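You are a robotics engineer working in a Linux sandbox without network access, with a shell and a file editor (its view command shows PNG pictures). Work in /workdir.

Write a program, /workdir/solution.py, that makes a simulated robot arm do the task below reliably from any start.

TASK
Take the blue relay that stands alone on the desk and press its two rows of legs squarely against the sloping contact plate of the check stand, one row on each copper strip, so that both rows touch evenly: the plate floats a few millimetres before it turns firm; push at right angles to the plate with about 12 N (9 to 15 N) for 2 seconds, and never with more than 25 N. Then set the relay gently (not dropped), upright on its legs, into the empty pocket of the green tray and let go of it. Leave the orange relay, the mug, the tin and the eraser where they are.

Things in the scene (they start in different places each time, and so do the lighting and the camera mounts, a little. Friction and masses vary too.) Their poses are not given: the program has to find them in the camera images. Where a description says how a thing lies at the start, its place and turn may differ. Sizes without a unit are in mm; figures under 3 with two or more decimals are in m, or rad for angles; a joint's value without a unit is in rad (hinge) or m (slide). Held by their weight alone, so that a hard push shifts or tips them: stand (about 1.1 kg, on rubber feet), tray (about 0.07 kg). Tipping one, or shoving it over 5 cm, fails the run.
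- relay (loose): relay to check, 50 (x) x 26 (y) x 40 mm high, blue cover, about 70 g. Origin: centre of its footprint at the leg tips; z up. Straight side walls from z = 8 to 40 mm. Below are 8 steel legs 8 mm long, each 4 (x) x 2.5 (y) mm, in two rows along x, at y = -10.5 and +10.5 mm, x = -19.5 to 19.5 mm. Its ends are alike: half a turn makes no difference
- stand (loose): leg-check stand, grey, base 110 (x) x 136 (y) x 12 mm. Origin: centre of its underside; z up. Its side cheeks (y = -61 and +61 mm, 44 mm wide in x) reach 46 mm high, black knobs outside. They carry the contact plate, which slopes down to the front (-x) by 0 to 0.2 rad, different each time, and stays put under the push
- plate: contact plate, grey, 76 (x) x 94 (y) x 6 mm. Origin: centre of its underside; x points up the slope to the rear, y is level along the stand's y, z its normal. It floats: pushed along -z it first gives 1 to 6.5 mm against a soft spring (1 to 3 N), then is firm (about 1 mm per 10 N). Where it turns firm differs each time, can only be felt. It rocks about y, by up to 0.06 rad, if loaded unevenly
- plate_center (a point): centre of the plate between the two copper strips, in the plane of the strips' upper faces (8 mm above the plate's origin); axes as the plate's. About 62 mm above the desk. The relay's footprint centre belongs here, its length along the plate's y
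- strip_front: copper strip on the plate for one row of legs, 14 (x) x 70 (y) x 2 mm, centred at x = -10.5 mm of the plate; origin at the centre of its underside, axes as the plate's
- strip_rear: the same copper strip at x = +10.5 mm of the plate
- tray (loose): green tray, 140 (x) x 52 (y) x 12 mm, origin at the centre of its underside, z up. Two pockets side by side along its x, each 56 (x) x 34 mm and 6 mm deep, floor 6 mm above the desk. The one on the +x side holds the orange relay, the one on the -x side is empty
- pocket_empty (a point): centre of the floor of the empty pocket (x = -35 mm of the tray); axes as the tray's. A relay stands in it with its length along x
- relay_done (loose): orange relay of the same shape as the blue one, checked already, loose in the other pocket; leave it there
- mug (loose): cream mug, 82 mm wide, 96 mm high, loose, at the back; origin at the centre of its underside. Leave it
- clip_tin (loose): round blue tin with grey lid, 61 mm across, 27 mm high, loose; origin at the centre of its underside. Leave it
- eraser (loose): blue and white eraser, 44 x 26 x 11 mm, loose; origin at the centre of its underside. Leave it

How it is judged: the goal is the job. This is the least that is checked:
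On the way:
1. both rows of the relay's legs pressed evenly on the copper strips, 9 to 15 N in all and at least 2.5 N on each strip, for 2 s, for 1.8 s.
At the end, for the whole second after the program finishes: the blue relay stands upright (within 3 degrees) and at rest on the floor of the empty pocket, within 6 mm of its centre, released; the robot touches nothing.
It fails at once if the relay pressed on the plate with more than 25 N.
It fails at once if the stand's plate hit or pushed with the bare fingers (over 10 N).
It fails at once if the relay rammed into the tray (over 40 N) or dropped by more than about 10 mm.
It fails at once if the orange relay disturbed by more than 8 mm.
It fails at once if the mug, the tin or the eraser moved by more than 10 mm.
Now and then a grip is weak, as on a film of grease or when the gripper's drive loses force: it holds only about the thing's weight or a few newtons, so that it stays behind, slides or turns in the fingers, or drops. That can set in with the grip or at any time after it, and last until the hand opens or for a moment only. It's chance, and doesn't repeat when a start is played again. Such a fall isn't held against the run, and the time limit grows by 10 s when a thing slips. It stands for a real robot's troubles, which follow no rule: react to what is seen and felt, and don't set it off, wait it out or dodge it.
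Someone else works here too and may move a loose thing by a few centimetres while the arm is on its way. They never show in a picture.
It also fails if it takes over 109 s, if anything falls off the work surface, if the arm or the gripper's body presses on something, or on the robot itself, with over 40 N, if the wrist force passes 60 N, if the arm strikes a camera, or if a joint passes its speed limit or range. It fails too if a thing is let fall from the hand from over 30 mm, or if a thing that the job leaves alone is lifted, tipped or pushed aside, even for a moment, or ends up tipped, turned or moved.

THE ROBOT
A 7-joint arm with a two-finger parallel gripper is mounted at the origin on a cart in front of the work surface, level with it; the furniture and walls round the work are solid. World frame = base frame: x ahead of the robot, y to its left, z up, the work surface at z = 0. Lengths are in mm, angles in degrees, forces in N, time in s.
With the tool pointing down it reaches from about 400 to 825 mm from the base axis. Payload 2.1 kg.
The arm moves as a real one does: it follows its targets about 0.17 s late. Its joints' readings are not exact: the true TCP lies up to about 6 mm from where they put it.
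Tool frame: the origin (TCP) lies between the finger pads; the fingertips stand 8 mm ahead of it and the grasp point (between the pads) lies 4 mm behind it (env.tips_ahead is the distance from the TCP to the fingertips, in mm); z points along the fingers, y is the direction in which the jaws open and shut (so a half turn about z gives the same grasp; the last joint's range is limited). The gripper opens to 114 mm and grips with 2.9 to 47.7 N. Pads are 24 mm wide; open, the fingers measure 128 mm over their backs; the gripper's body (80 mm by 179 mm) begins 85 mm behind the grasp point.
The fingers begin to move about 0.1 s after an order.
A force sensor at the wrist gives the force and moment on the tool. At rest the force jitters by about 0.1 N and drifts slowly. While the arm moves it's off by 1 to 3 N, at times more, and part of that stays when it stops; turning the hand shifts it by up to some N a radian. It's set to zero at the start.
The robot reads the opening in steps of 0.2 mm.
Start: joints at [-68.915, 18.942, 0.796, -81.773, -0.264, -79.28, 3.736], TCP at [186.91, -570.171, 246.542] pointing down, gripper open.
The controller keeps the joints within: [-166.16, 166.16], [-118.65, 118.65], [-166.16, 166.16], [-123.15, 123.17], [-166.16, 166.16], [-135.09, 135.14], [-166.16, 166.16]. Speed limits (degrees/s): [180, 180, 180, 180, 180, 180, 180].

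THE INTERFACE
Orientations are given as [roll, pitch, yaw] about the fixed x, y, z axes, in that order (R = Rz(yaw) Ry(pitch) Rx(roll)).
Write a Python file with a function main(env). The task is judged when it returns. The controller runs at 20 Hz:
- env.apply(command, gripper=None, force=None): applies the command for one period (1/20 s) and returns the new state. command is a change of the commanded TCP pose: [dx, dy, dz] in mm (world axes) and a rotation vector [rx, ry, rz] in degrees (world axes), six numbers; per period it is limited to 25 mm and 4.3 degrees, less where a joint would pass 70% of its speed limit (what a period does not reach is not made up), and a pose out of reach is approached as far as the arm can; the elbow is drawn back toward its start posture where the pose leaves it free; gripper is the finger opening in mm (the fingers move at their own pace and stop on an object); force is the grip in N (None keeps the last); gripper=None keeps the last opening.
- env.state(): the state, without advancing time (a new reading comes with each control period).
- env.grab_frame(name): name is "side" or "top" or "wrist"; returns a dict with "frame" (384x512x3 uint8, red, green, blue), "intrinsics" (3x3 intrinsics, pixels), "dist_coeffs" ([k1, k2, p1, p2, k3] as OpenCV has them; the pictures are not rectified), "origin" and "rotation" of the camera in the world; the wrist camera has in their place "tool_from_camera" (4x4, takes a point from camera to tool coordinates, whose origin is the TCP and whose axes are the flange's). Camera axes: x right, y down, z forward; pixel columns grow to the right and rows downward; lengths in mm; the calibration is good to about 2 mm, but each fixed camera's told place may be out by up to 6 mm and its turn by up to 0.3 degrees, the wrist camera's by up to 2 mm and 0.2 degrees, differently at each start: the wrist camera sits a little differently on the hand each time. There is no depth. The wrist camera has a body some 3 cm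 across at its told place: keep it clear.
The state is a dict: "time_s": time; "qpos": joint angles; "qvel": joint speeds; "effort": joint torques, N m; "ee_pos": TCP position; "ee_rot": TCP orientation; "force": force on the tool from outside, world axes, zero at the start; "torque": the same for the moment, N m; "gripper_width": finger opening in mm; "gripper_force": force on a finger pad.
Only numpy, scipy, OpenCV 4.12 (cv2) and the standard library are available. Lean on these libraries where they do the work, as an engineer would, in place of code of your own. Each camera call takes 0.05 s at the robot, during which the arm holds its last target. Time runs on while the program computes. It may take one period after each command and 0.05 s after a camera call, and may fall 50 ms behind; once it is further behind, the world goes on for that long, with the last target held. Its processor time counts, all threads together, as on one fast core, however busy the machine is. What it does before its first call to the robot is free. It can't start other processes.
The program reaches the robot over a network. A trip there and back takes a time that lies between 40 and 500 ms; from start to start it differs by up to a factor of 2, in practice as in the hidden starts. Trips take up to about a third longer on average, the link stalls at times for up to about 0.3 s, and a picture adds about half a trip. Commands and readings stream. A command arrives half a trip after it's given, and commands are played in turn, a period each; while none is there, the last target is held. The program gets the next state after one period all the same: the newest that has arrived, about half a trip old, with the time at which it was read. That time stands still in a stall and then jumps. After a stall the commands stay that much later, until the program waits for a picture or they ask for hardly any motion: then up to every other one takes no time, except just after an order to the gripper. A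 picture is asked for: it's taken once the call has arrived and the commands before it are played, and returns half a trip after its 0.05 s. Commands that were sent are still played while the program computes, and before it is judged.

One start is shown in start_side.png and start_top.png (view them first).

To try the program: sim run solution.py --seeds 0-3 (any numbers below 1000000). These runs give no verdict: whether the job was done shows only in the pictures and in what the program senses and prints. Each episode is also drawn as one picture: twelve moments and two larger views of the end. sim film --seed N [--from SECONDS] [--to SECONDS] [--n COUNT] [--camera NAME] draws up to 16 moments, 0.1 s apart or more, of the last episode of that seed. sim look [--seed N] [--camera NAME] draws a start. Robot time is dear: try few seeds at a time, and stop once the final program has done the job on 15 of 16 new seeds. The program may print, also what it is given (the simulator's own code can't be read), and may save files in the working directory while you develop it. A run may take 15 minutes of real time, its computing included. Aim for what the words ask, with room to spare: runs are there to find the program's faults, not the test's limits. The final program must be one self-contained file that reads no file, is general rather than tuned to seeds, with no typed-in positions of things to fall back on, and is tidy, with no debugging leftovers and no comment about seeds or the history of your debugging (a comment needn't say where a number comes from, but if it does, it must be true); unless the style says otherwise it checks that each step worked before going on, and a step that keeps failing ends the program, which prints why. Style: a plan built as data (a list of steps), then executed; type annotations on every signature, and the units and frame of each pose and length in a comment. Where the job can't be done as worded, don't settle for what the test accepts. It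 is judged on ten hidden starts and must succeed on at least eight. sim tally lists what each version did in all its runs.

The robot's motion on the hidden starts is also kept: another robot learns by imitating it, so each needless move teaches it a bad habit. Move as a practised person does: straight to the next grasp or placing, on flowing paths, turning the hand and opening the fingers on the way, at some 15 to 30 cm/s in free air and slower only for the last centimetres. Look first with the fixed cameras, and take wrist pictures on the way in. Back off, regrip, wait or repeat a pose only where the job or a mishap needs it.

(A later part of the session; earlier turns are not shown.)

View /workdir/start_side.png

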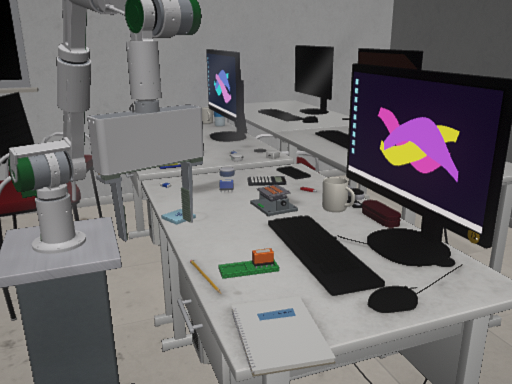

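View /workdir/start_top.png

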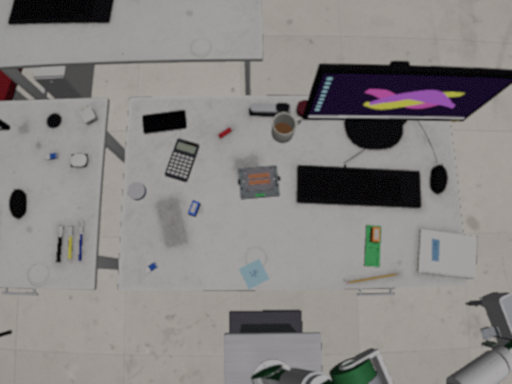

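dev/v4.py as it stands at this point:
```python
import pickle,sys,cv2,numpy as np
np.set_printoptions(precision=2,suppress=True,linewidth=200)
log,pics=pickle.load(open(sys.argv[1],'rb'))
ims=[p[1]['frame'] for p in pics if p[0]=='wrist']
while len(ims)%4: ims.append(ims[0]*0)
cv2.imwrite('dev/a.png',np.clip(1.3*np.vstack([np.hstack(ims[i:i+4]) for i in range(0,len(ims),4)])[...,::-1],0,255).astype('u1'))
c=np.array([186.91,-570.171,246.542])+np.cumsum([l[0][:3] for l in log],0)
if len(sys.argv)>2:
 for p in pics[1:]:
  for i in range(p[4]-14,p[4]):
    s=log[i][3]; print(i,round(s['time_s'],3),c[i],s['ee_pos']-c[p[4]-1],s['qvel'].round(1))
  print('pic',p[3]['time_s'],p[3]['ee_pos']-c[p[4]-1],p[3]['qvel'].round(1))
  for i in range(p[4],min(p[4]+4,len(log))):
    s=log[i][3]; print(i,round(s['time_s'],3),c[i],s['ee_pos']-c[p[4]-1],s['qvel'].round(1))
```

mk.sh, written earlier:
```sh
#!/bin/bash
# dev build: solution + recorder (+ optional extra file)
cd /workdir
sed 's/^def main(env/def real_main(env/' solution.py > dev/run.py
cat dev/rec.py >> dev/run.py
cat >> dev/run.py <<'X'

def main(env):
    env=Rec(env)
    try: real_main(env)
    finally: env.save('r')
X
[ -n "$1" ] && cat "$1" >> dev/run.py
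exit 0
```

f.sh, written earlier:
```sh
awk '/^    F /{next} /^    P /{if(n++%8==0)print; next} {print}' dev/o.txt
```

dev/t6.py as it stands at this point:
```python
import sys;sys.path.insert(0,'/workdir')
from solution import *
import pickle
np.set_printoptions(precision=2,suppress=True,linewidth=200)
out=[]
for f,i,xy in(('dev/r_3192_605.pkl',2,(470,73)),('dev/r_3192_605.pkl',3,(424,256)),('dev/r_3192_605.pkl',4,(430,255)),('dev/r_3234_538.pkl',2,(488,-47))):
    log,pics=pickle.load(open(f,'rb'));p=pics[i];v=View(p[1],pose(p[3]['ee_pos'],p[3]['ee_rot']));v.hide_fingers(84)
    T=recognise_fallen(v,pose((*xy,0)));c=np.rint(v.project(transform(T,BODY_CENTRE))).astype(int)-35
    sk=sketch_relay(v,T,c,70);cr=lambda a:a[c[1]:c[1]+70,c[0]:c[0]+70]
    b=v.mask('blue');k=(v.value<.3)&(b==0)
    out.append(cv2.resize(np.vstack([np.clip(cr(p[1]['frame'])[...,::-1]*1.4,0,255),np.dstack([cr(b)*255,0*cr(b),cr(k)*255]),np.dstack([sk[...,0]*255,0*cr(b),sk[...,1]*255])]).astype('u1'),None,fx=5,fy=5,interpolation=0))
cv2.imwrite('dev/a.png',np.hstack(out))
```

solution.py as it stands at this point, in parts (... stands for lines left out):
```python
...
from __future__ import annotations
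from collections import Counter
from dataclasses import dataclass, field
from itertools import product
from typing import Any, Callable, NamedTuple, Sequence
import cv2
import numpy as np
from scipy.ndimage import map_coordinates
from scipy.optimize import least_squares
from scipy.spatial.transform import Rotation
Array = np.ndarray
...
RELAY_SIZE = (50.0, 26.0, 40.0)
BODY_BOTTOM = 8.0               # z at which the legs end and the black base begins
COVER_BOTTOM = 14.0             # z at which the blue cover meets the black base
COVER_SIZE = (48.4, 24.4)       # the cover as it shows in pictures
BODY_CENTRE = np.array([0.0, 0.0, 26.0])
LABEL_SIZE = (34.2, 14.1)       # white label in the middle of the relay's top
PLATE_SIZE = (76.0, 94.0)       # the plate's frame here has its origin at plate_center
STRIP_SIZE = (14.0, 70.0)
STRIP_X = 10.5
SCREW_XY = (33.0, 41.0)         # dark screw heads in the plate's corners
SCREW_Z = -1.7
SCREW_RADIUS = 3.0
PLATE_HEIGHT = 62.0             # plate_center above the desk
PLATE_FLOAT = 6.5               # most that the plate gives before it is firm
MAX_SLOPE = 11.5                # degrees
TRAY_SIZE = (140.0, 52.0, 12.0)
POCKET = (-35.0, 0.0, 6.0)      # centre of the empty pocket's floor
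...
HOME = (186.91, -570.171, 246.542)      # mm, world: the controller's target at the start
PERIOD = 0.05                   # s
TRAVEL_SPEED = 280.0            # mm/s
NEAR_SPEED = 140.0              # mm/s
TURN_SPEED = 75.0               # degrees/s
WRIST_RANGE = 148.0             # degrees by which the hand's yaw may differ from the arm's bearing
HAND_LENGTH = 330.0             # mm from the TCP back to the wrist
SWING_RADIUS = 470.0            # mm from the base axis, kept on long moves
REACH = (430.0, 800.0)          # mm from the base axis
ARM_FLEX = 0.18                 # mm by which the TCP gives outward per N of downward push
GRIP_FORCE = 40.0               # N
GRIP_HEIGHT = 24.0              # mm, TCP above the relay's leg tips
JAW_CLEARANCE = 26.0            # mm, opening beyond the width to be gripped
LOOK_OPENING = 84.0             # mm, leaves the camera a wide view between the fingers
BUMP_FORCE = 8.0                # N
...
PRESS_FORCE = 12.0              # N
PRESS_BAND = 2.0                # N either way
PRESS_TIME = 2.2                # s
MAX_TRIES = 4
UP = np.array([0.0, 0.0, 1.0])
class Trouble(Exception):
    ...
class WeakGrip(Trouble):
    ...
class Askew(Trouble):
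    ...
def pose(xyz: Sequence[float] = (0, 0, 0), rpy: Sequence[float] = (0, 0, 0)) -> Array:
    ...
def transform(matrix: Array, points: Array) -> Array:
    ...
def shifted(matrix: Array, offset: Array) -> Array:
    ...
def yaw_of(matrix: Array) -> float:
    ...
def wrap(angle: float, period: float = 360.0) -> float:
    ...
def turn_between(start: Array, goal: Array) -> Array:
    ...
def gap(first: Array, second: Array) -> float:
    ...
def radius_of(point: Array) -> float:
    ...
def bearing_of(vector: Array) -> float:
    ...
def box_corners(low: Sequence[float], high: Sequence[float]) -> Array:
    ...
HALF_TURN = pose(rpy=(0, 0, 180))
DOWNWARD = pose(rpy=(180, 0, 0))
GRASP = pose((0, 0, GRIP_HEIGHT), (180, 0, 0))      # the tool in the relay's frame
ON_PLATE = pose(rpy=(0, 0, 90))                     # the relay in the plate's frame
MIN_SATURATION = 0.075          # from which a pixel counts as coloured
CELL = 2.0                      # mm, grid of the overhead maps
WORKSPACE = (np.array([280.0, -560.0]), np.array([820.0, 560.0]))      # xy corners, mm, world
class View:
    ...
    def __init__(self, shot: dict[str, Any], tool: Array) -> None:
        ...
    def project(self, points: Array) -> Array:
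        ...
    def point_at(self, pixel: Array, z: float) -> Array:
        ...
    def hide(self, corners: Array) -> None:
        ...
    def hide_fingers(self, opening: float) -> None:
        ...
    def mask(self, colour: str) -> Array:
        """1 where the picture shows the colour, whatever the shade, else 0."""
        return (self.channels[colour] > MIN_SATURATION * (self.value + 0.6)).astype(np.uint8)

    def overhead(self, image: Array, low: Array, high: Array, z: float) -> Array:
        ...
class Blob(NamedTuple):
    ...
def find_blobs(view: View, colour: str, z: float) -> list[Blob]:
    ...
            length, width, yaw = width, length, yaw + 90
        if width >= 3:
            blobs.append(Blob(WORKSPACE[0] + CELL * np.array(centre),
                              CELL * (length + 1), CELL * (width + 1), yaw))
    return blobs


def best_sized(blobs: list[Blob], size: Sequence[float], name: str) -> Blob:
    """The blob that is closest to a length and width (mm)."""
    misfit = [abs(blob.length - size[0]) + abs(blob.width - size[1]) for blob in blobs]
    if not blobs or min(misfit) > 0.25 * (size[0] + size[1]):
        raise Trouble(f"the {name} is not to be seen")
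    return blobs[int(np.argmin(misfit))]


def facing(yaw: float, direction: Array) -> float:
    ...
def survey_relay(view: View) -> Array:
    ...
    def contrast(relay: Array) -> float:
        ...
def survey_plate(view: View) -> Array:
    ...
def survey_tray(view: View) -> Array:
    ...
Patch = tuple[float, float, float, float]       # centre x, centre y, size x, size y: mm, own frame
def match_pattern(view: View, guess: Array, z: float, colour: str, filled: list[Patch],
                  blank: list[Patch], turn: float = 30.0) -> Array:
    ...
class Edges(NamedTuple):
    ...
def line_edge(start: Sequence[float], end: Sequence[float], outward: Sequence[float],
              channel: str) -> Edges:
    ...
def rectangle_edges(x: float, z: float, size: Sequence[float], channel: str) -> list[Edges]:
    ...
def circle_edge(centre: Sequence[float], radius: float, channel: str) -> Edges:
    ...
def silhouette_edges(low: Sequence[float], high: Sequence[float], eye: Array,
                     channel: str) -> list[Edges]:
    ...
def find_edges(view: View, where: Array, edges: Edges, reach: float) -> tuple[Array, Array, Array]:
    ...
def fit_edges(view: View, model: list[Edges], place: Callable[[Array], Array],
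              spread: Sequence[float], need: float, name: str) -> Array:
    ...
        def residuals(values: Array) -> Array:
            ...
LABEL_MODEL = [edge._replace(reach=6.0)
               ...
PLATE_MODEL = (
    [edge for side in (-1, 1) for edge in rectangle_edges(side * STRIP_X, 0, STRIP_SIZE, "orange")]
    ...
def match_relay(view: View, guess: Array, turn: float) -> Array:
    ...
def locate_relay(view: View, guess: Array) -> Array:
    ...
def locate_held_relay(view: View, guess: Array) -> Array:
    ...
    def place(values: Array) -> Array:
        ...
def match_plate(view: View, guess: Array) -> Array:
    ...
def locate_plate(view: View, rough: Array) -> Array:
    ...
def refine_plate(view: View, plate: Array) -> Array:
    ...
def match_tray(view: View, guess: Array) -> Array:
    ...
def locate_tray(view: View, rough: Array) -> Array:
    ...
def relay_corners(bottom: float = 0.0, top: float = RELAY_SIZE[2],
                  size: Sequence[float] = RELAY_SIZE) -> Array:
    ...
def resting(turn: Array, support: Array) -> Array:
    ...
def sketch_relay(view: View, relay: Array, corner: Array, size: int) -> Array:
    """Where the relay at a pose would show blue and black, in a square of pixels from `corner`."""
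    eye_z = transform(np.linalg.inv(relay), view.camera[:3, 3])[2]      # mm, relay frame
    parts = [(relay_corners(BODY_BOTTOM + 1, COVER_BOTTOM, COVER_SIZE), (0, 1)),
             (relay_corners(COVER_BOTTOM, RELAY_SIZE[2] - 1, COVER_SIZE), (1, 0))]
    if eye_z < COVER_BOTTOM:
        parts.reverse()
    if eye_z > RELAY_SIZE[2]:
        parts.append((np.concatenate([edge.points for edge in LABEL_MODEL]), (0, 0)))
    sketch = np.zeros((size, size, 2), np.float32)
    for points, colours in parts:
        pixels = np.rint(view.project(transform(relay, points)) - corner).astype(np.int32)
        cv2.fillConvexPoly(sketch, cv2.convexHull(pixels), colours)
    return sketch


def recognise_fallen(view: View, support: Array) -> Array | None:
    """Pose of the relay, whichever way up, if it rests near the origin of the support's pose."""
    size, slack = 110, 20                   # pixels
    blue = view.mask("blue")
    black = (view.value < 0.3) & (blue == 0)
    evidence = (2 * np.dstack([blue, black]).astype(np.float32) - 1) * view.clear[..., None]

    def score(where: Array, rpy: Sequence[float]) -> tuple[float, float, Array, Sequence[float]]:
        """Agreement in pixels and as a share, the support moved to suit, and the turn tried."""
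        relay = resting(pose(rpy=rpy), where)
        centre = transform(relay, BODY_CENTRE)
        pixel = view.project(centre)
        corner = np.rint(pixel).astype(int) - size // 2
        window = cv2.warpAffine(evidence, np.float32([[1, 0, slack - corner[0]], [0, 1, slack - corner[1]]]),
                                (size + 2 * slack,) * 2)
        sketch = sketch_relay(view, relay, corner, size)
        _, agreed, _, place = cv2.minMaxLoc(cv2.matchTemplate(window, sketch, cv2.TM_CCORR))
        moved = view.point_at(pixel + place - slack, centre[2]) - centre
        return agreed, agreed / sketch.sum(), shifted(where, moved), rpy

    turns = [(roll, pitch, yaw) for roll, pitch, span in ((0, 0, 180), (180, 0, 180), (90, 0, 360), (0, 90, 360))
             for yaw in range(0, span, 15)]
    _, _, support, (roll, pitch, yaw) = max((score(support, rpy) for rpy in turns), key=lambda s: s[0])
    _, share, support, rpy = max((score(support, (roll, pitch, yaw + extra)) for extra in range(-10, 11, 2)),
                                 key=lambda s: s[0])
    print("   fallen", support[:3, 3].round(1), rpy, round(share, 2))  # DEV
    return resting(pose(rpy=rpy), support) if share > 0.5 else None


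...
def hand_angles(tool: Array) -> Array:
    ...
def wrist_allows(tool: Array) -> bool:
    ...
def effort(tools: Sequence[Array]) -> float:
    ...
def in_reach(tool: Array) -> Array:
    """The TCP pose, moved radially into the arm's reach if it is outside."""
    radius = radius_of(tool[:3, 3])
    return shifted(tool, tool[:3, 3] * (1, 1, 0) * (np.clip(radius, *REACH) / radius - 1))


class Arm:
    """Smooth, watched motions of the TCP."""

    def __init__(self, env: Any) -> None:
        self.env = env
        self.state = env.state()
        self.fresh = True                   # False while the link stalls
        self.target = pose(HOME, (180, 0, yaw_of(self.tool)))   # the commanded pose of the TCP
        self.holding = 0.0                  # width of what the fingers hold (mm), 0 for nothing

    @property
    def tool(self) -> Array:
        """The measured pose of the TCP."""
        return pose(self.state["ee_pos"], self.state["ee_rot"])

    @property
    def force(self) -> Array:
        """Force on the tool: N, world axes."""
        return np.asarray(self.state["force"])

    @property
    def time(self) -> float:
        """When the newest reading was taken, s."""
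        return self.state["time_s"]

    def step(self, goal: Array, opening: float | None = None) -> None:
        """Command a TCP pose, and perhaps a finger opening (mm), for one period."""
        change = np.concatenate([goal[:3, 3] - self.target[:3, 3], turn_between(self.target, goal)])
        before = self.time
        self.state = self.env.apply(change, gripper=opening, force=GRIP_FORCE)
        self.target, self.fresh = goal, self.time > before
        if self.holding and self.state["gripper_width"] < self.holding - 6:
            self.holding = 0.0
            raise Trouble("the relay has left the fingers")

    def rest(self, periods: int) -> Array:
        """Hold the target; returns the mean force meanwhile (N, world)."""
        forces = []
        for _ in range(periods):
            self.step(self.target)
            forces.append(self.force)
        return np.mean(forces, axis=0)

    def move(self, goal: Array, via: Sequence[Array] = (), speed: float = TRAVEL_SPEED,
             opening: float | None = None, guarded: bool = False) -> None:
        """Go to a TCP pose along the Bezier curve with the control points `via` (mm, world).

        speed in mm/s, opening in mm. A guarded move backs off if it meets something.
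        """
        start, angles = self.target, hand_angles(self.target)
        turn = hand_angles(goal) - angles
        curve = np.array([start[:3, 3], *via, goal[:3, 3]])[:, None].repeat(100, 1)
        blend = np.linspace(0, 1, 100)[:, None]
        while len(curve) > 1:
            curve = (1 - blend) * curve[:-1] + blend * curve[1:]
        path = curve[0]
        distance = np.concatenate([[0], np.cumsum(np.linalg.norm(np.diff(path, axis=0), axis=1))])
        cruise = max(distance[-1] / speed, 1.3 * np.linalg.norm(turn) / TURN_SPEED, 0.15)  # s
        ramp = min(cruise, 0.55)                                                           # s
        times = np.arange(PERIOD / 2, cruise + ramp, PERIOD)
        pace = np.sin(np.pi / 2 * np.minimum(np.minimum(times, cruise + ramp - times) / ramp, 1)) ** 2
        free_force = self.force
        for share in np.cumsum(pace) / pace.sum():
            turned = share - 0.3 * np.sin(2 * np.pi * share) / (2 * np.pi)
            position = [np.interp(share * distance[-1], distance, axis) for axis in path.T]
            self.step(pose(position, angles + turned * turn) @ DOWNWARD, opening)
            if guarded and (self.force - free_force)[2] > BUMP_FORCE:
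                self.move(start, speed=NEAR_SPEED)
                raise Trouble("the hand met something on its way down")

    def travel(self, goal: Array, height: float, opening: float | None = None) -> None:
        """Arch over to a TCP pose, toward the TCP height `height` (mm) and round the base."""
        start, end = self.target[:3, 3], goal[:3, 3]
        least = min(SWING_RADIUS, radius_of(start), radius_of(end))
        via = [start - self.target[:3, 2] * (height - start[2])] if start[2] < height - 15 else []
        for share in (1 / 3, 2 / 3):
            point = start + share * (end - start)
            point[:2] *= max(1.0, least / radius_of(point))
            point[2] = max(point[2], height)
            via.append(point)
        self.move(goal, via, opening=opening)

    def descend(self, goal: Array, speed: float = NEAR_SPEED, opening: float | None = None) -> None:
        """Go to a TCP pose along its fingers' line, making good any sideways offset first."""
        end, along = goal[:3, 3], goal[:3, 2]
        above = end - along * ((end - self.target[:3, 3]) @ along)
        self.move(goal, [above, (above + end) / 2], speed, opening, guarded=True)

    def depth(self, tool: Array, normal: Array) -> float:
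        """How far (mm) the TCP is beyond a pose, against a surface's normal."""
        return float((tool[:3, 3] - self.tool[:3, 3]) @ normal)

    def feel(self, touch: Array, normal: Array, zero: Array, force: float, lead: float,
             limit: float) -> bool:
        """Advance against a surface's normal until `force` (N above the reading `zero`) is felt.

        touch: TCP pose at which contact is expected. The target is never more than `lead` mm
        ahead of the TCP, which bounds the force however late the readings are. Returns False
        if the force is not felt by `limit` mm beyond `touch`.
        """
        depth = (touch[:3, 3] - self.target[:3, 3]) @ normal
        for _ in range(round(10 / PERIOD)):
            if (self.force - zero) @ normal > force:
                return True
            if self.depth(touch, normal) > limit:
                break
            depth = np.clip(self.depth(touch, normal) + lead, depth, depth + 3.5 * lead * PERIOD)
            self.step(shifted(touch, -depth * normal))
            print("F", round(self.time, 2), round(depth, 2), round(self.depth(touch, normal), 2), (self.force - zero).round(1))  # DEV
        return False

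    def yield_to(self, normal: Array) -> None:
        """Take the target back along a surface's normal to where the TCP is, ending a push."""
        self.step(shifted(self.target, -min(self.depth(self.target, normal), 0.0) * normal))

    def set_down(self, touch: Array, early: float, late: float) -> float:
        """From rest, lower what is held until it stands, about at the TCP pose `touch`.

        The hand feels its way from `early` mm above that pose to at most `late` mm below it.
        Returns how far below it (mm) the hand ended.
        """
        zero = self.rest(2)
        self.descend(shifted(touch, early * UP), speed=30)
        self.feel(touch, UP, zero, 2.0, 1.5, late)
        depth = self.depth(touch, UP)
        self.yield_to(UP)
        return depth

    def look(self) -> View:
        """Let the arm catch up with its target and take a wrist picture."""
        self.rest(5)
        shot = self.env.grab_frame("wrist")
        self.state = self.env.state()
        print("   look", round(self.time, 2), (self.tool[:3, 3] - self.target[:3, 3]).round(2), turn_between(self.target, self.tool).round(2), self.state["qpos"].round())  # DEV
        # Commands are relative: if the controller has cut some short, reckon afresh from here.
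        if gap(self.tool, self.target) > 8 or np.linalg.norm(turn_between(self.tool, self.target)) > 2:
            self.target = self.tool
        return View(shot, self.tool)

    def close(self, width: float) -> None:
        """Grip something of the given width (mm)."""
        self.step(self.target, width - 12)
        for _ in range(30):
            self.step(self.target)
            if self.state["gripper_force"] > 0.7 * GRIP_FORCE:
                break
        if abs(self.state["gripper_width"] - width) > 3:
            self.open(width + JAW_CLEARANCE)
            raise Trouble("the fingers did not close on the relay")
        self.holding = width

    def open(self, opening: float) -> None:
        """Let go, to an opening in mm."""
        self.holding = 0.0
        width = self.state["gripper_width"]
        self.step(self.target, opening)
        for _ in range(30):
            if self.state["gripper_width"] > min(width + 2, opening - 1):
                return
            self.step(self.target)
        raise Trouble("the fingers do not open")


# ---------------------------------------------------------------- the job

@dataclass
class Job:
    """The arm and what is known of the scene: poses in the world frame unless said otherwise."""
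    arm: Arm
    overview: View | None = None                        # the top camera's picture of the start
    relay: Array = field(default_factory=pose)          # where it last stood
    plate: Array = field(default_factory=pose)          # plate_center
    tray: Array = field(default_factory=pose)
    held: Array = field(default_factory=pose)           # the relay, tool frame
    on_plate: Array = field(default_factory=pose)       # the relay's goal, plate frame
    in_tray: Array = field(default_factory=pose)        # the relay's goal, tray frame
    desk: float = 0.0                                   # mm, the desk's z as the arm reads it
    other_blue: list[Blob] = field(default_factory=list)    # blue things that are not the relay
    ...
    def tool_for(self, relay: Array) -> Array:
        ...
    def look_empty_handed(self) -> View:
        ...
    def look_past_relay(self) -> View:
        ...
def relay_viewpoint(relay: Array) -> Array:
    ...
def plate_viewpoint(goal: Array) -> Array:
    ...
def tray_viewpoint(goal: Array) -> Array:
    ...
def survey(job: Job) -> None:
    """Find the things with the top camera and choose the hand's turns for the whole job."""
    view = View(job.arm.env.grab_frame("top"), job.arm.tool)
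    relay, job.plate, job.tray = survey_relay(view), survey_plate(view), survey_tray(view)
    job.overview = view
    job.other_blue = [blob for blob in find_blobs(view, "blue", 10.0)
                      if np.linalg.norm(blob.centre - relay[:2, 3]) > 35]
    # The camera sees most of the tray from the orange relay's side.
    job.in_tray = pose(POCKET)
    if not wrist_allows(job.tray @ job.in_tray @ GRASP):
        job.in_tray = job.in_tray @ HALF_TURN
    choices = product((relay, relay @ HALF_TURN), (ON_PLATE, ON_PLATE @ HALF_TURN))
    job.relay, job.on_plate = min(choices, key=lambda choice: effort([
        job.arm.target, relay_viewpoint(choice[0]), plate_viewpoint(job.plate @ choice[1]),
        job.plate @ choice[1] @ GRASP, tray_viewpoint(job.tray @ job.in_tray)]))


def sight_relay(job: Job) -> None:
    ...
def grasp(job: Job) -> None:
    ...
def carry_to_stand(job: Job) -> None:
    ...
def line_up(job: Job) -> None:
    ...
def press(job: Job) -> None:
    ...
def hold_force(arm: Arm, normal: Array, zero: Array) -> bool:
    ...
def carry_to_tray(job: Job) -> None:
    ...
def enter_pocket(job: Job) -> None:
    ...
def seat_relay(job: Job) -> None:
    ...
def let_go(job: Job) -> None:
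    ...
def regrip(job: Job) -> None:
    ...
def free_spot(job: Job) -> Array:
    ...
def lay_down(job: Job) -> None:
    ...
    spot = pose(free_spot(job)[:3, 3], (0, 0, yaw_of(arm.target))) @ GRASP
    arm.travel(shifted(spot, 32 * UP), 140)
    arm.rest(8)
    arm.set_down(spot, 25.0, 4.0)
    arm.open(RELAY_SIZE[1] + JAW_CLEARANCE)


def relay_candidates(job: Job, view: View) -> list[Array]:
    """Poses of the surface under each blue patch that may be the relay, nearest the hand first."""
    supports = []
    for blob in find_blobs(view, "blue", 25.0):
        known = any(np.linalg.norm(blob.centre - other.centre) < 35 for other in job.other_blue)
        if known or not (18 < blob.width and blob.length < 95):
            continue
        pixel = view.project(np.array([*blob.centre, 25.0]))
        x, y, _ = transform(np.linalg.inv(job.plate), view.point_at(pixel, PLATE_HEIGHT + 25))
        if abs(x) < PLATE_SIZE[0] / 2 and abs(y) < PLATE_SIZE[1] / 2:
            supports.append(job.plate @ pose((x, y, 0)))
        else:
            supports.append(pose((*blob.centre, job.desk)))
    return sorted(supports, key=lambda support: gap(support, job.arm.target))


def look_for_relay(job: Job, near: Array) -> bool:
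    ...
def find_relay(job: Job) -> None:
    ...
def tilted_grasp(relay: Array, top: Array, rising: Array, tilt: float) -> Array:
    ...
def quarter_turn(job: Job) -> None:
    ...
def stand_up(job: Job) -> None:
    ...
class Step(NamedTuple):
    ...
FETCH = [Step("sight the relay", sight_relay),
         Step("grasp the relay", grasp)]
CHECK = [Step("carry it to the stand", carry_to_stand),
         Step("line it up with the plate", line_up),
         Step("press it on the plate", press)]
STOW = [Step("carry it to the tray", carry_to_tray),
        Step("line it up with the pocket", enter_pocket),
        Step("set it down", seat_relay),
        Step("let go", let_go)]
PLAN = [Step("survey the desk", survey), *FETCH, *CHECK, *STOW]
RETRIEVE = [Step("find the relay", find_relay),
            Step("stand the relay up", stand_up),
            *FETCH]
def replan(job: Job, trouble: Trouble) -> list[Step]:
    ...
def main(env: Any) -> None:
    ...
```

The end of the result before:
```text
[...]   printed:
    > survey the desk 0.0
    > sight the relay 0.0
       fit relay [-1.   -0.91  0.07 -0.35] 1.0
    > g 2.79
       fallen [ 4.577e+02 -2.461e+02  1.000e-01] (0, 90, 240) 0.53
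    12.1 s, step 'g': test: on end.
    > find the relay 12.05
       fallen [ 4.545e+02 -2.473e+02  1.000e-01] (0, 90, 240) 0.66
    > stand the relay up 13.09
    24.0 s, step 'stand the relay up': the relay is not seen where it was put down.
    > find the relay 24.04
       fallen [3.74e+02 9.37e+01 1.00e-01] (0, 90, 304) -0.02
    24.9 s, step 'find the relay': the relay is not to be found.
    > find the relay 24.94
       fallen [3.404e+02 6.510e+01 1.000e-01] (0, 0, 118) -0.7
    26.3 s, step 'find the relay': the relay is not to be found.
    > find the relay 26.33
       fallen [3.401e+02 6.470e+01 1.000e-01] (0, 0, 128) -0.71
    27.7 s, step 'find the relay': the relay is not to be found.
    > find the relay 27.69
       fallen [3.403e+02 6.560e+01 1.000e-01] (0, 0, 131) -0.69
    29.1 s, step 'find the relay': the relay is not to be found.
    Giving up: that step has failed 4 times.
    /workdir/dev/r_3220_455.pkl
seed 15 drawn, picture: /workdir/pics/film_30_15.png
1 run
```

```bash
cd /workdir; python dev/v4.py dev/r_3220_455.pkl; grep look dev/o.txt; sim film --seed 15 --from 13 --to 25 --n 16 --camera side
```

View /workdir/dev/a.png

View /workdir/pics/part_1_15.png

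```text
       look 2.79 [-0.27 -0.    0.12] [-0.02  0.01 -0.12] [ -37.   19.    2. -105.   -1.  -56.   66.]
       look 12.05 [ 0.    1.75 -0.51] [-0.01  0.18  0.24] [ -19.   14.   -3. -103.    1.  -63.   97.]
       look 13.09 [0.7  1.62 0.44] [ 0.03 -0.03  0.1 ] [ -16.   14.   -2. -102.    1.  -63.  100.]
       look 24.04 [-0.36  0.35 -0.23] [0.   0.09 0.09] [ -11.   15.   -4. -102.    1.  -63.   96.]
       look 24.94 [-0.12  1.7   0.39] [0.06 0.09 0.02] [  -9.   15.   -3. -102.    1.  -64.  100.]
       look 26.33 [-0.33  1.8  -0.14] [0.06 0.13 0.1 ] [  -6.   15.   -2. -101.    1.  -64.  104.]
       look 27.69 [-0.33  2.02 -0.13] [0.05 0.13 0.15] [  -4.   16.   -1. -101.    0.  -64.  107.]
       look 29.09 [-0.52  1.98 -0.15] [0.05 0.14 0.15] [  -1.   16.   -0. -100.    0.  -64.  111.]
picture: /workdir/pics/part_1_15.png
```

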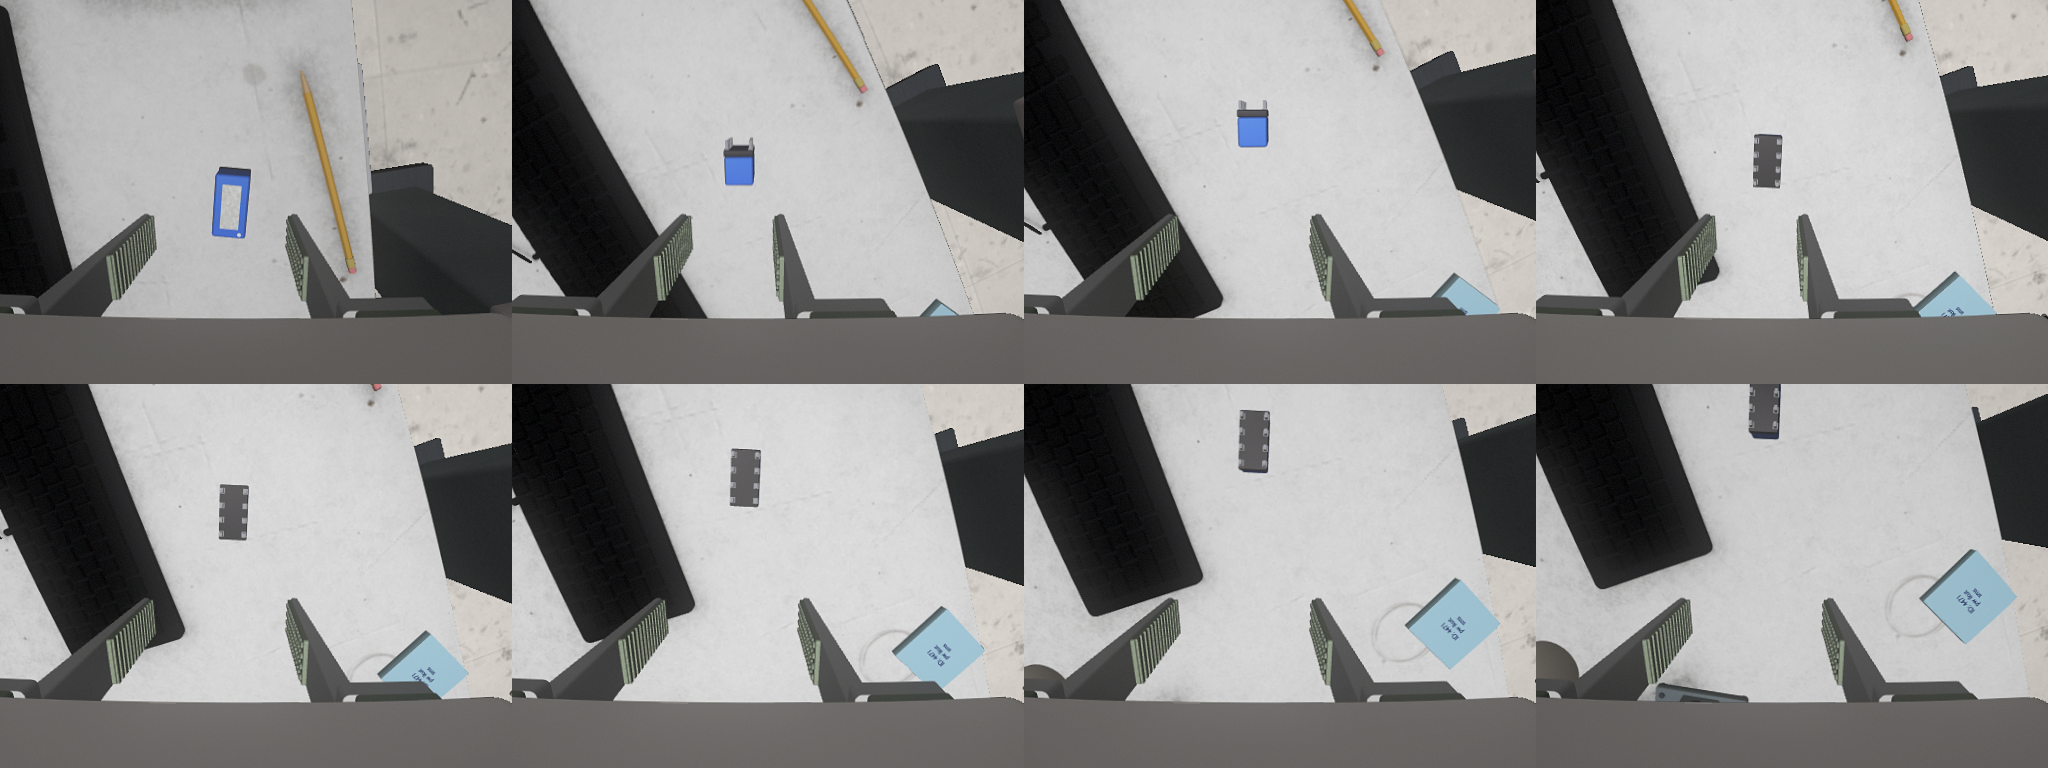

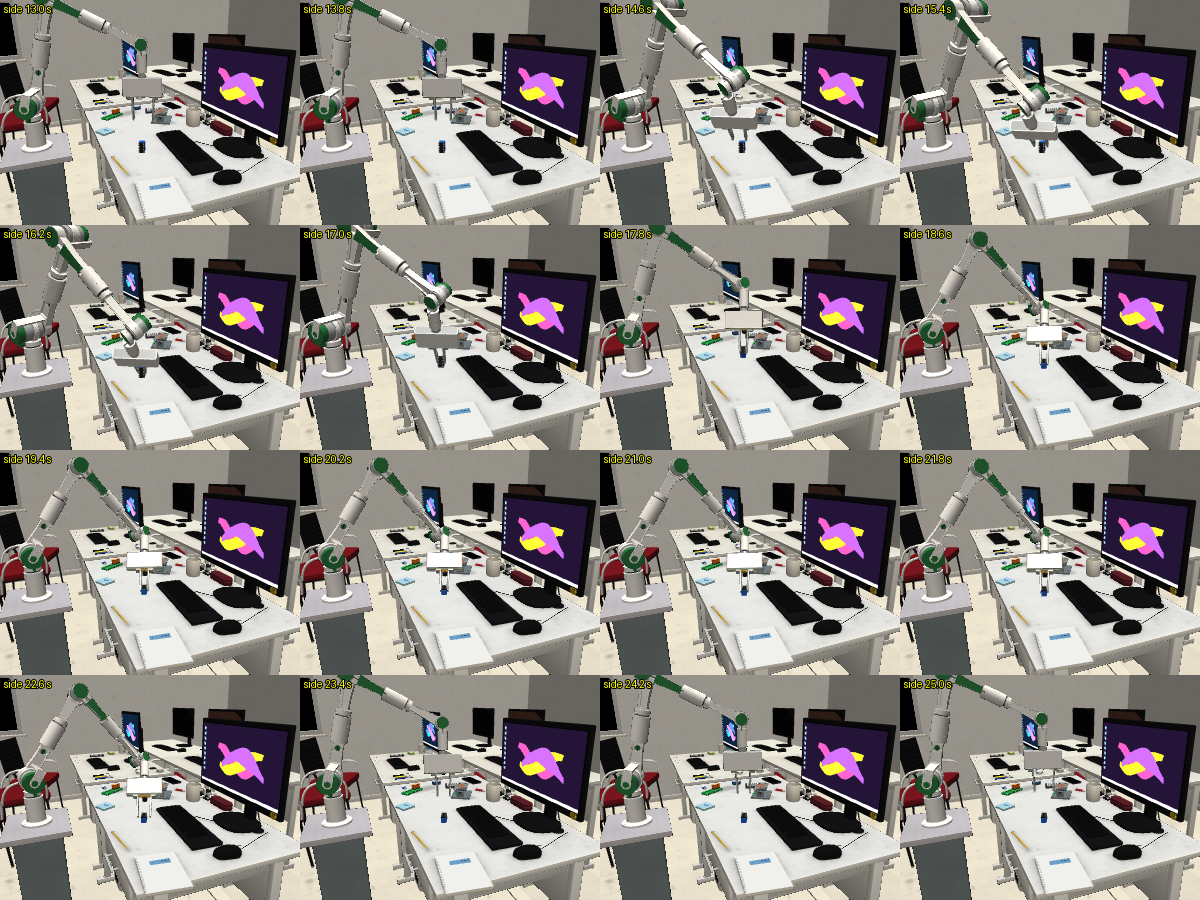

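```bash
cd /workdir; python - <<'E'
s=open('solution.py').read()
def rep(a,b):
    global s
    assert s.count(a)==1,a
    s=s.replace(a,b)
def between(a,b,new):
    global s
    i=s.index(a);j=s.index(b,i) if b else len(s);s=s[:i]+new+s[j:]
rep('''shade, else 0."""
''','''shade, else 0."""
        if colour == "black":               # a highlight makes it a dark grey
            return (self.value < 0.55).astype(np.uint8) & (1 - self.mask("blue"))
''')
between('    blue = view.mask("blue")\n    black',"\n    def score",'''    colours = np.dstack([view.mask("blue"), view.mask("black")]).astype(np.float32)
    evidence = (2 * colours - 1) * view.clear[..., None]
''')
rep("COVER_SIZE), (0, 1)),","COVER_SIZE), (0, 0.5)),")
rep('''would show blue and black, in a square of pixels from `corner`."""''','''would show blue and black, in a square of pixels from `corner`.

    Black counts half, as other things on the desk are black too.
    """''')
between("def relay_candidates","        pixel = view.project(np.array([*blob",'''def relay_sized_blobs(view: View) -> list[Blob]:
    """The patches that could be the relay: its blue cover or, upside down, its black base."""
    blue = [blob for blob in find_blobs(view, "blue", 25.0) if blob.width > 18 and blob.length < 95]
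    return blue + [blob for blob in find_blobs(view, "black", 32.0)
                   if 20 < blob.width < 42 and 42 < blob.length < 66]


def relay_candidates(job: Job, view: View) -> list[Array]:
    """Poses of the surface under each patch that may be the relay, nearest the hand first."""
    supports = []
    for blob in relay_sized_blobs(view):
        if any(np.linalg.norm(blob.centre - other.centre) < 35 for other in job.lookalikes):
            continue
''')
rep("    other_blue: list[Blob] = field(default_factory=list)    # blue things that are not the relay","    lookalikes: list[Blob] = field(default_factory=list)    # patches that are not the relay")
rep('''job.other_blue = [blob for blob in find_blobs(view, "blue", 10.0)''','''job.lookalikes = [blob for blob in relay_sized_blobs(view)''')
# keep the blob helper with the other picture functions
i=s.index("def relay_sized_blobs");j=s.index("def relay_candidates");blk=s[i:j];s=s[:i]+s[j:]
rep("def best_sized(",blk+"def best_sized(")
open('solution.py','w').write(s)
E
cat > dev/t10.py <<'E'
import sys;sys.path.insert(0,'/workdir')
from solution import *
import pickle,types
np.set_printoptions(precision=1,suppress=True,linewidth=200)
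for f,idx in(('dev/r_3220_455.pkl',range(2,14)),('dev/r_3192_605.pkl',(2,3,4)),('dev/r_3234_538.pkl',(2,3)),('dev/r_3430_472.pkl',(5,)),('dev/r_3309_583.pkl',(2,))):
    log,pics=pickle.load(open(f,'rb'));top=View(pics[0][1],np.eye(4));r=survey_relay(top)
    for i in idx:
        if i>=len(pics): break
        p=pics[i];v=View(p[1],pose(p[3]['ee_pos'],p[3]['ee_rot']))
        if p[0]=='wrist': v.hide_fingers(p[3]['gripper_width'])
        job=Job(types.SimpleNamespace(target=v.tool),plate=survey_plate(top),lookalikes=[b for b in relay_sized_blobs(top) if np.linalg.norm(b.centre-r[:2,3])>35])
        C=relay_candidates(job,v);print(f,i,p[0],[c[:3,3] for c in C])
        if p[0]=='wrist':
            for c in C: recognise_fallen(v,c)
E
python dev/t10.py
```

```text
dev/r_3220_455.pkl 2 wrist [array([ 460., -244.,    0.])]
   fallen [ 456.7 -247.8    0. ] (0, 90, 58) 0.86
dev/r_3220_455.pkl 3 wrist [array([ 455.3, -247.7,    0. ])]
   fallen [ 453.5 -248.9    0. ] (0, 90, 60) 0.96
dev/r_3220_455.pkl 4 wrist [array([ 480.8, -198.2,    0. ])]
   fallen [ 481.2 -197.3    0. ] (180, 0, 66) 0.63
dev/r_3220_455.pkl 5 wrist [array([ 478.4, -196. ,    0. ]), array([348.8,  46.7,   0. ])]
   fallen [ 478.4 -196.     0. ] (180, 0, 64) 0.69
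   fallen [357.3  84.7   0. ] (0, 90, 110) 0.15
dev/r_3220_455.pkl 6 top []
dev/r_3220_455.pkl 7 wrist [array([ 477.5, -194.6,    0. ]), array([349.2,  52. ,   0. ])]
   fallen [ 477.5 -194.6    0. ] (180, 0, 64) 0.68
   fallen [361.9  32.2   0. ] (0, 90, 122) -0.6
dev/r_3220_455.pkl 8 top [array([ 481.9, -186.8,    0. ])]
dev/r_3220_455.pkl 9 wrist [array([ 479., -195.,    0.]), array([350.8,  51.4,   0. ])]
   fallen [ 478.7 -195.8    0. ] (180, 0, 65) 0.58
   fallen [361.9  32.    0. ] (0, 90, 124) -0.62
dev/r_3220_455.pkl 10 top [array([ 481.9, -186.8,    0. ]), array([ 700.6, -110.8,    0. ])]
dev/r_3220_455.pkl 11 wrist [array([ 480.4, -190.2,    0. ]), array([350.6,  51.8,   0. ])]
   fallen [ 478.  -195.8    0. ] (180, 0, 67) 0.54
   fallen [363.6  37.1  -0. ] (0, 90, 131) -0.59
dev/r_3220_455.pkl 12 top [array([ 481.9, -186.8,    0. ])]
dev/r_3192_605.pkl 2 wrist [array([473.6,  70.5,   0. ]), array([352.6,  53.8,   0. ]), array([574.,  67.,   0.]), array([297.,  50.,   0.])]
   fallen [472.2  72.   -0. ] (90, 0, 43) 0.94
   fallen [343.9   4.6  -0. ] (0, 90, 155) 0.12
   fallen [582.9  79.2   0. ] (180, 0, 43) -0.32
   fallen [244.   69.2   0. ] (180, 0, 163) 0.2
dev/r_3192_605.pkl 3 wrist [array([426.4, 252.3,   0. ]), array([592.8, 374.4,   0. ]), array([595.9, 375. ,   0. ])]
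   fallen [425.9 253.1  -0. ] (90, 0, 32) 0.92
   fallen [605.6 382.2   0. ] (180, 0, 110) -0.33
   fallen [614. 385.   0.] (180, 0, 28) -0.42
dev/r_3192_605.pkl 4 wrist [array([430.6, 254.3,   0. ]), array([591.5, 374.7,   0. ]), array([592.2, 374.2,   0. ])]
   fallen [430.9 255.6   0. ] (0, 0, 30) 0.91
   fallen [604.  381.1   0. ] (180, 0, 107) -0.33
   fallen [603.4 382.2   0. ] (180, 0, 109) -0.33
dev/r_3234_538.pkl 2 wrist [array([491.2, -47.1,   0. ]), array([353.9,  56.8,   0. ])]
   fallen [489.7 -47.3  -0. ] (90, 0, 148) 0.95
   fallen [321.7  87.   -0. ] (0, 90, 339) -0.2
dev/r_3234_538.pkl 3 wrist [array([505.8, -80.7,   0. ]), array([353.,  55.,   0.])]
   fallen [506.9 -79.9   0. ] (0, 0, 171) 0.93
   fallen [333.7  67.1   0. ] (0, 0, 152) -0.59
dev/r_3430_472.pkl 5 wrist [array([632.4, 138.6,  61.7]), array([663.4, 186.1,  62.5]), array([605.4,  79.8,   0. ])]
   fallen [633.9 139.5  61.7] (0, 0, 90) 0.83
   fallen [672.1 177.   62.5] (180, 0, 163) -0.6
   fallen [606.4  91.    0. ] (180, 0, 154) -0.23
dev/r_3309_583.pkl 2 wrist [array([ 373.7, -295.9,    0. ])]
   fallen [ 374.6 -295.6    0. ] (0, 0, 169) 0.89
```

```bash
cd /workdir; sed -i 's/share > 0.5 else/share > 0.4 else/' solution.py; dev/mk.sh dev/x2.py; sim run dev/run.py --seeds 15 > dev/o.txt; sh dev/f.sh | grep -v -E "held|look"
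```

```text
seed 15: ran (79.02 s, 1.69 s of it while the program computed)
  peaks (forces smoothed over 0.04 s; joint_speed as a share of its limit): {'wrist_N': 11.21, 'joint_speed': 0.65}
  printed:
    > survey the desk 0.0
    > sight the relay 0.0
       fit relay [-0.98 -0.91  0.09 -0.36] 1.0
    > g 2.77
       fallen [ 4.567e+02 -2.478e+02  1.000e-01] (0, 90, 58) 0.87
    12.1 s, step 'g': test: on end.
    > find the relay 12.09
       fallen [ 4.517e+02 -2.484e+02  1.000e-01] (0, 90, 60) 0.96
    > stand the relay up 13.13
       fallen [ 4.815e+02 -1.993e+02  1.000e-01] (0, 0, 66) 0.85
    > sight the relay 23.18
       fit relay [-1.3   0.2   0.71  1.29] 1.0
    > grasp the relay 24.4
    > carry it to the stand 25.84
       fit plate [ 0.71  0.66  0.84 -1.33  0.72] 0.94
    > line it up with the plate 30.02
       fit plate [ 0.13 -1.21] 0.44
    > press it on the plate 31.52
    P 34.61 0.5 8.1 [-1.5 -0.8 -8.2] [ 156. -338.    4.] [0.05 0.01 0.5 ] 40
    P 35.08 0.32 7.0 [-1.1 -0.7 -7. ] [  90. -305.   -8.] [0.6  0.35 0.32] 40
    P 35.53 0.27 6.1 [-0.4 -0.3 -6.1] [  56. -252.    0.] [0.57 0.29 0.27] 40
    P 35.9 0.53 8.3 [-0.6 -0.5 -8.3] [  98. -284.    2.] [0.56 0.27 0.53] 40
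    P 36.2 0.74 10.0 [ -0.8  -0.9 -10. ] [ 140. -308.   -1.] [0.56 0.27 0.74] 40
    P 36.73 0.93 11.3 [ -1.   -0.7 -11.3] [ 187. -323.    6.] [0.53 0.25 0.93] 40
    P 37.12 0.98 11.8 [ -0.5  -0.8 -11.8] [ 149. -292.    0.] [0.54 0.22 0.98] 40
    P 37.53 0.95 11.5 [ -0.9  -0.7 -11.5] [ 158. -293.   -3.] [0.52 0.21 0.96] 40
    P 37.91 0.98 11.5 [ -0.7  -0.6 -11.5] [ 128. -257.    0.] [0.5  0.18 0.98] 40
    P 38.33 1.02 12.1 [ -0.3  -0.1 -12.1] [  82. -222.    0.] [0.46 0.17 1.02] 40
    > carry tray 38.42
    > lay it down 40.97
    41.0 s, step 'lay it down': the relay has left the fingers.
    > find the relay 41.02
       fallen [481.4 219.7   0.8] (90, 0, 49) 0.88
    > stand the relay up 42.09
    46.2 s, step 'stand the relay up': the relay has left the fingers.
    > find the relay 46.25
       fallen [480.2 215.4   0.8] (90, 0, 49) 0.98
    > stand the relay up 47.17
       fallen [492.   -3.    0.8] (90, 0, -2) 0.95
       fallen [491.   -5.    0.8] (0, 0, 0) 0.9
    > sight the relay 65.33
       fit relay [-1.82  1.25 -0.8  -1.  ] 1.0
    > grasp the relay 68.26
    > carry tray 69.6
       fit tray [-0.27  0.2  -0.99] 0.68
    > line it up with the pocket 72.14
       fit tray [-0.5   0.13  0.21] 0.58
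    > set it down 73.55
       seat -1.06
    > let go 75.31
       fit relay [-1.26  0.08  0.82 -0.26] 1.0
       fit tray [ 0.58 -0.11 -0.05] 0.8
    The relay stands 1.8 mm from the pocket's centre. [-1.8  0.2  0.8]
    Done after 77.5 s.
    /workdir/dev/r_3220_455.pkl
seed 15 drawn, picture: /workdir/pics/film_31_15.png
1 run
```

```bash
cd /workdir; python - <<'E'
import pickle,numpy as np
np.set_printoptions(precision=1,suppress=True,linewidth=200)
log,pics=pickle.load(open('dev/r_3220_455.pkl','rb'))
for l in log[::2]:
    s=l[3]
    if 44<s['time_s']<46.4 or 49<s['time_s']<50.8: print(round(s['time_s'],2),s['ee_pos'],s['ee_rot'],s['force'],round(s['gripper_width'],1),round(s['gripper_force'],1))
E
sim tally
```

```text
44.1 [474.6 223.5  87.7] [-179.8   -0.1  -35.5] [-0.4  0.2 -0.2] 76.1 0.0
44.19 [478.8 220.9  82.4] [-179.8   -0.2  -38.2] [-0.7  0.9 -0.1] 76.1 0.0
44.28 [480.5 219.7  78.9] [-179.8   -0.1  -39.8] [-0.9  0.2  0.3] 76.1 0.0
44.4 [481.8 218.3  76.9] [-179.9   -0.1  -40.9] [-1.7  0.3 -0.3] 76.1 0.0
44.5 [482.  219.   76.3] [-179.9   -0.1  -41.1] [-1.5  0.1  0.3] 76.1 0.0
44.59 [482.7 219.9  75.5] [-179.8   -0.1  -41.1] [-1.9  0.4  0.4] 76.1 0.0
44.7 [484.1 221.   71.4] [-179.7   -0.1  -41.1] [-0.9 -0.1  0.5] 76.1 0.0
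44.8 [483.2 221.   61.9] [-179.8   -0.1  -41.1] [-1.  -0.1  0.2] 76.1 0.0
44.9 [482.3 220.7  49.3] [-179.9   -0.1  -41. ] [-0.6 -0.1 -0.6] 76.1 0.0
45.0 [481.6 220.3  36.9] [-180.   -0.  -41.] [-1.   0.1 -1.7] 76.1 0.0
45.09 [481.3 219.9  28.5] [180.   -0.  -41.1] [-0.5 -0.1 -1.2] 76.1 0.0
45.17 [481.3 219.8  24.1] [180.    0.  -41.1] [-0.9  0.1 -0.1] 76.1 0.0
45.3 [481.5 219.7  21.7] [-180.     0.   -41.1] [-1.3  0.  -0. ] 74.5 0.0
45.39 [481.5 219.7  21.2] [-180.    -0.   -41.1] [-1.3 -0.   0.5] 64.7 0.0
45.49 [481.5 219.8  20.7] [-180.     0.   -41.1] [-1.6 -0.2  0.2] 51.4 0.4
45.59 [481.5 219.8  20.6] [180.   -0.  -41.1] [-1.5  0.5  3.5] 48.8 39.9
45.67 [481.5 219.8  20.6] [179.9  -0.  -41.1] [-1.5  0.1  5.4] 48.8 39.9
45.8 [481.1 219.7  19.4] [179.9   0.  -41. ] [-1.   0.2  0.4] 49.6 4.1
45.9 [480.8 219.6  19.3] [179.9   0.  -41. ] [-1.   0.3 -0.2] 49.6 3.9
45.98 [480.8 219.6  20.1] [179.9   0.  -41. ] [-1.3  0.1 -0.6] 49.6 3.9
46.08 [479.4 218.7  24. ] [179.8   0.1 -41. ] [-0.5  1.1 -0.9] 49.6 3.9
46.18 [478.2 218.1  33.6] [179.6   0.2 -40.9] [-1.5 -0.2 -0.2] 48.1 1.2
46.27 [479.5 218.5  47.7] [179.8   0.1 -40.8] [-1.5  1.1 -0.6] 39.8 0.0
49.08 [480.2 215.5  21.7] [180.    0.  -41.1] [-1.4  0.2  0.5] 74.5 0.0
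49.18 [480.2 215.7  21.2] [-180.     0.   -41.1] [-1.   0.2 -0.2] 62.4 0.0
49.28 [480.2 215.5  21. ] [-180.     0.   -41.1] [-0.7 -0.3  0.5] 49.2 0.0
49.4 [480.2 215.5  21. ] [180.    0.  -41.1] [-1.5  0.4  1.5] 48.8 40.0
49.48 [480.2 215.5  21. ] [180.    0.  -41.1] [-1.4  0.2  1.9] 48.8 40.0
49.58 [480.2 215.5  21. ] [180.    0.  -41.1] [-1.5  0.2  3. ] 48.8 40.0
49.67 [480.2 215.5  21. ] [179.9   0.  -41.1] [-1.6  0.2  4. ] 48.8 40.0
49.78 [480.2 215.5  21. ] [180.   -0.  -41.1] [-1.4  0.2  0.1] 48.8 40.0
49.88 [477.5 214.2  24.1] [179.6   0.2 -41.6] [-2.3 -0.  -1. ] 48.8 40.0
49.98 [474.9 212.8  35.4] [179.2   0.3 -42.7] [-3.  -0.4 -1.5] 48.8 40.0
50.09 [478.5 213.3  56.1] [179.8   0.1 -44.7] [-0.1  0.7 -1.5] 48.8 40.0
50.17 [478.3 211.4  75.5] [179.8   0.2 -46.7] [-1.8  1.6 -0.6] 48.8 40.0
50.29 [479.6 197.5 101. ] [179.9   0.  -50.3] [-1.7  1.6 -1.5] 48.8 40.0
50.39 [480.9 176.1 116.1] [179.9   0.  -54.2] [-1.8 -0.  -3.9] 48.8 40.0
50.47 [482.5 156.4 124. ] [179.9  -0.  -57.6] [ 0.2  1.3 -0.4] 48.8 40.0
50.59 [487.  122.  131.4] [-179.8   -0.1  -63.6] [ 2.5 -0.4 -1.7] 48.8 40.0
50.67 [488.   98.3 132.2] [-179.8   -0.1  -67.7] [-1.  -1.6 -0.1] 48.8 40.0
50.77 [488.6  70.3 130.3] [-179.9   -0.   -72.4] [-0.6 -0.  -1.2] 48.8 40.0
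versions 1-4: 13 runs
version 5, dev/run.py: 1 runs, on seeds 2; peak wrist force 2 N, highest fall 0 mm, largest shift of a thing to be left alone 0 mm
version 6, dev/run.py: 1 runs, on seeds 2; peak wrist force 2 N, highest fall 0 mm, largest shift of a thing to be left alone 0 mm
version 7, dev/run.py: 1 runs, on seeds 2; peak wrist force 17 N, highest fall 0 mm, largest shift of a thing to be left alone 0 mm
version 8, dev/run.py: 2 runs, on seeds 3-4; peak wrist force 3 N, highest fall 0 mm, largest shift of a thing to be left alone 0 mm
version 9, dev/run.py: 2 runs, on seeds 4-5; peak wrist force 13 N, highest fall 0 mm, largest shift of a thing to be left alone 0 mm
version 10, dev/run.py: 4 runs, on seeds 6-9; peak wrist force 11 N, highest fall 0 mm, largest shift of a thing to be left alone 0 mm
version 11, dev/run.py: 1 runs, on seeds 10; peak wrist force 15 N, highest fall 0 mm, largest shift of a thing to be left alone 0 mm
version 12, dev/run.py: 2 runs, on seeds 11-12; peak wrist force 12 N, highest fall 71 mm, largest shift of a thing to be left alone 0 mm
version 13, dev/run.py: 1 runs, on seeds 13; peak wrist force 14 N, highest fall 0 mm, largest shift of a thing to be left alone 0 mm
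version 14, dev/run.py: 1 runs, on seeds 14; peak wrist force 12 N, highest fall 0 mm, largest shift of a thing to be left alone 0 mm
version 15, dev/run.py: 1 runs, on seeds 15; peak wrist force 6 N, highest fall 1 mm, largest shift of a thing to be left alone 0 mm
version 16, dev/run.py: 1 runs, on seeds 15; peak wrist force 11 N, highest fall 68 mm, largest shift of a thing to be left alone 0 mm
The program as it stands hasn't run.
```

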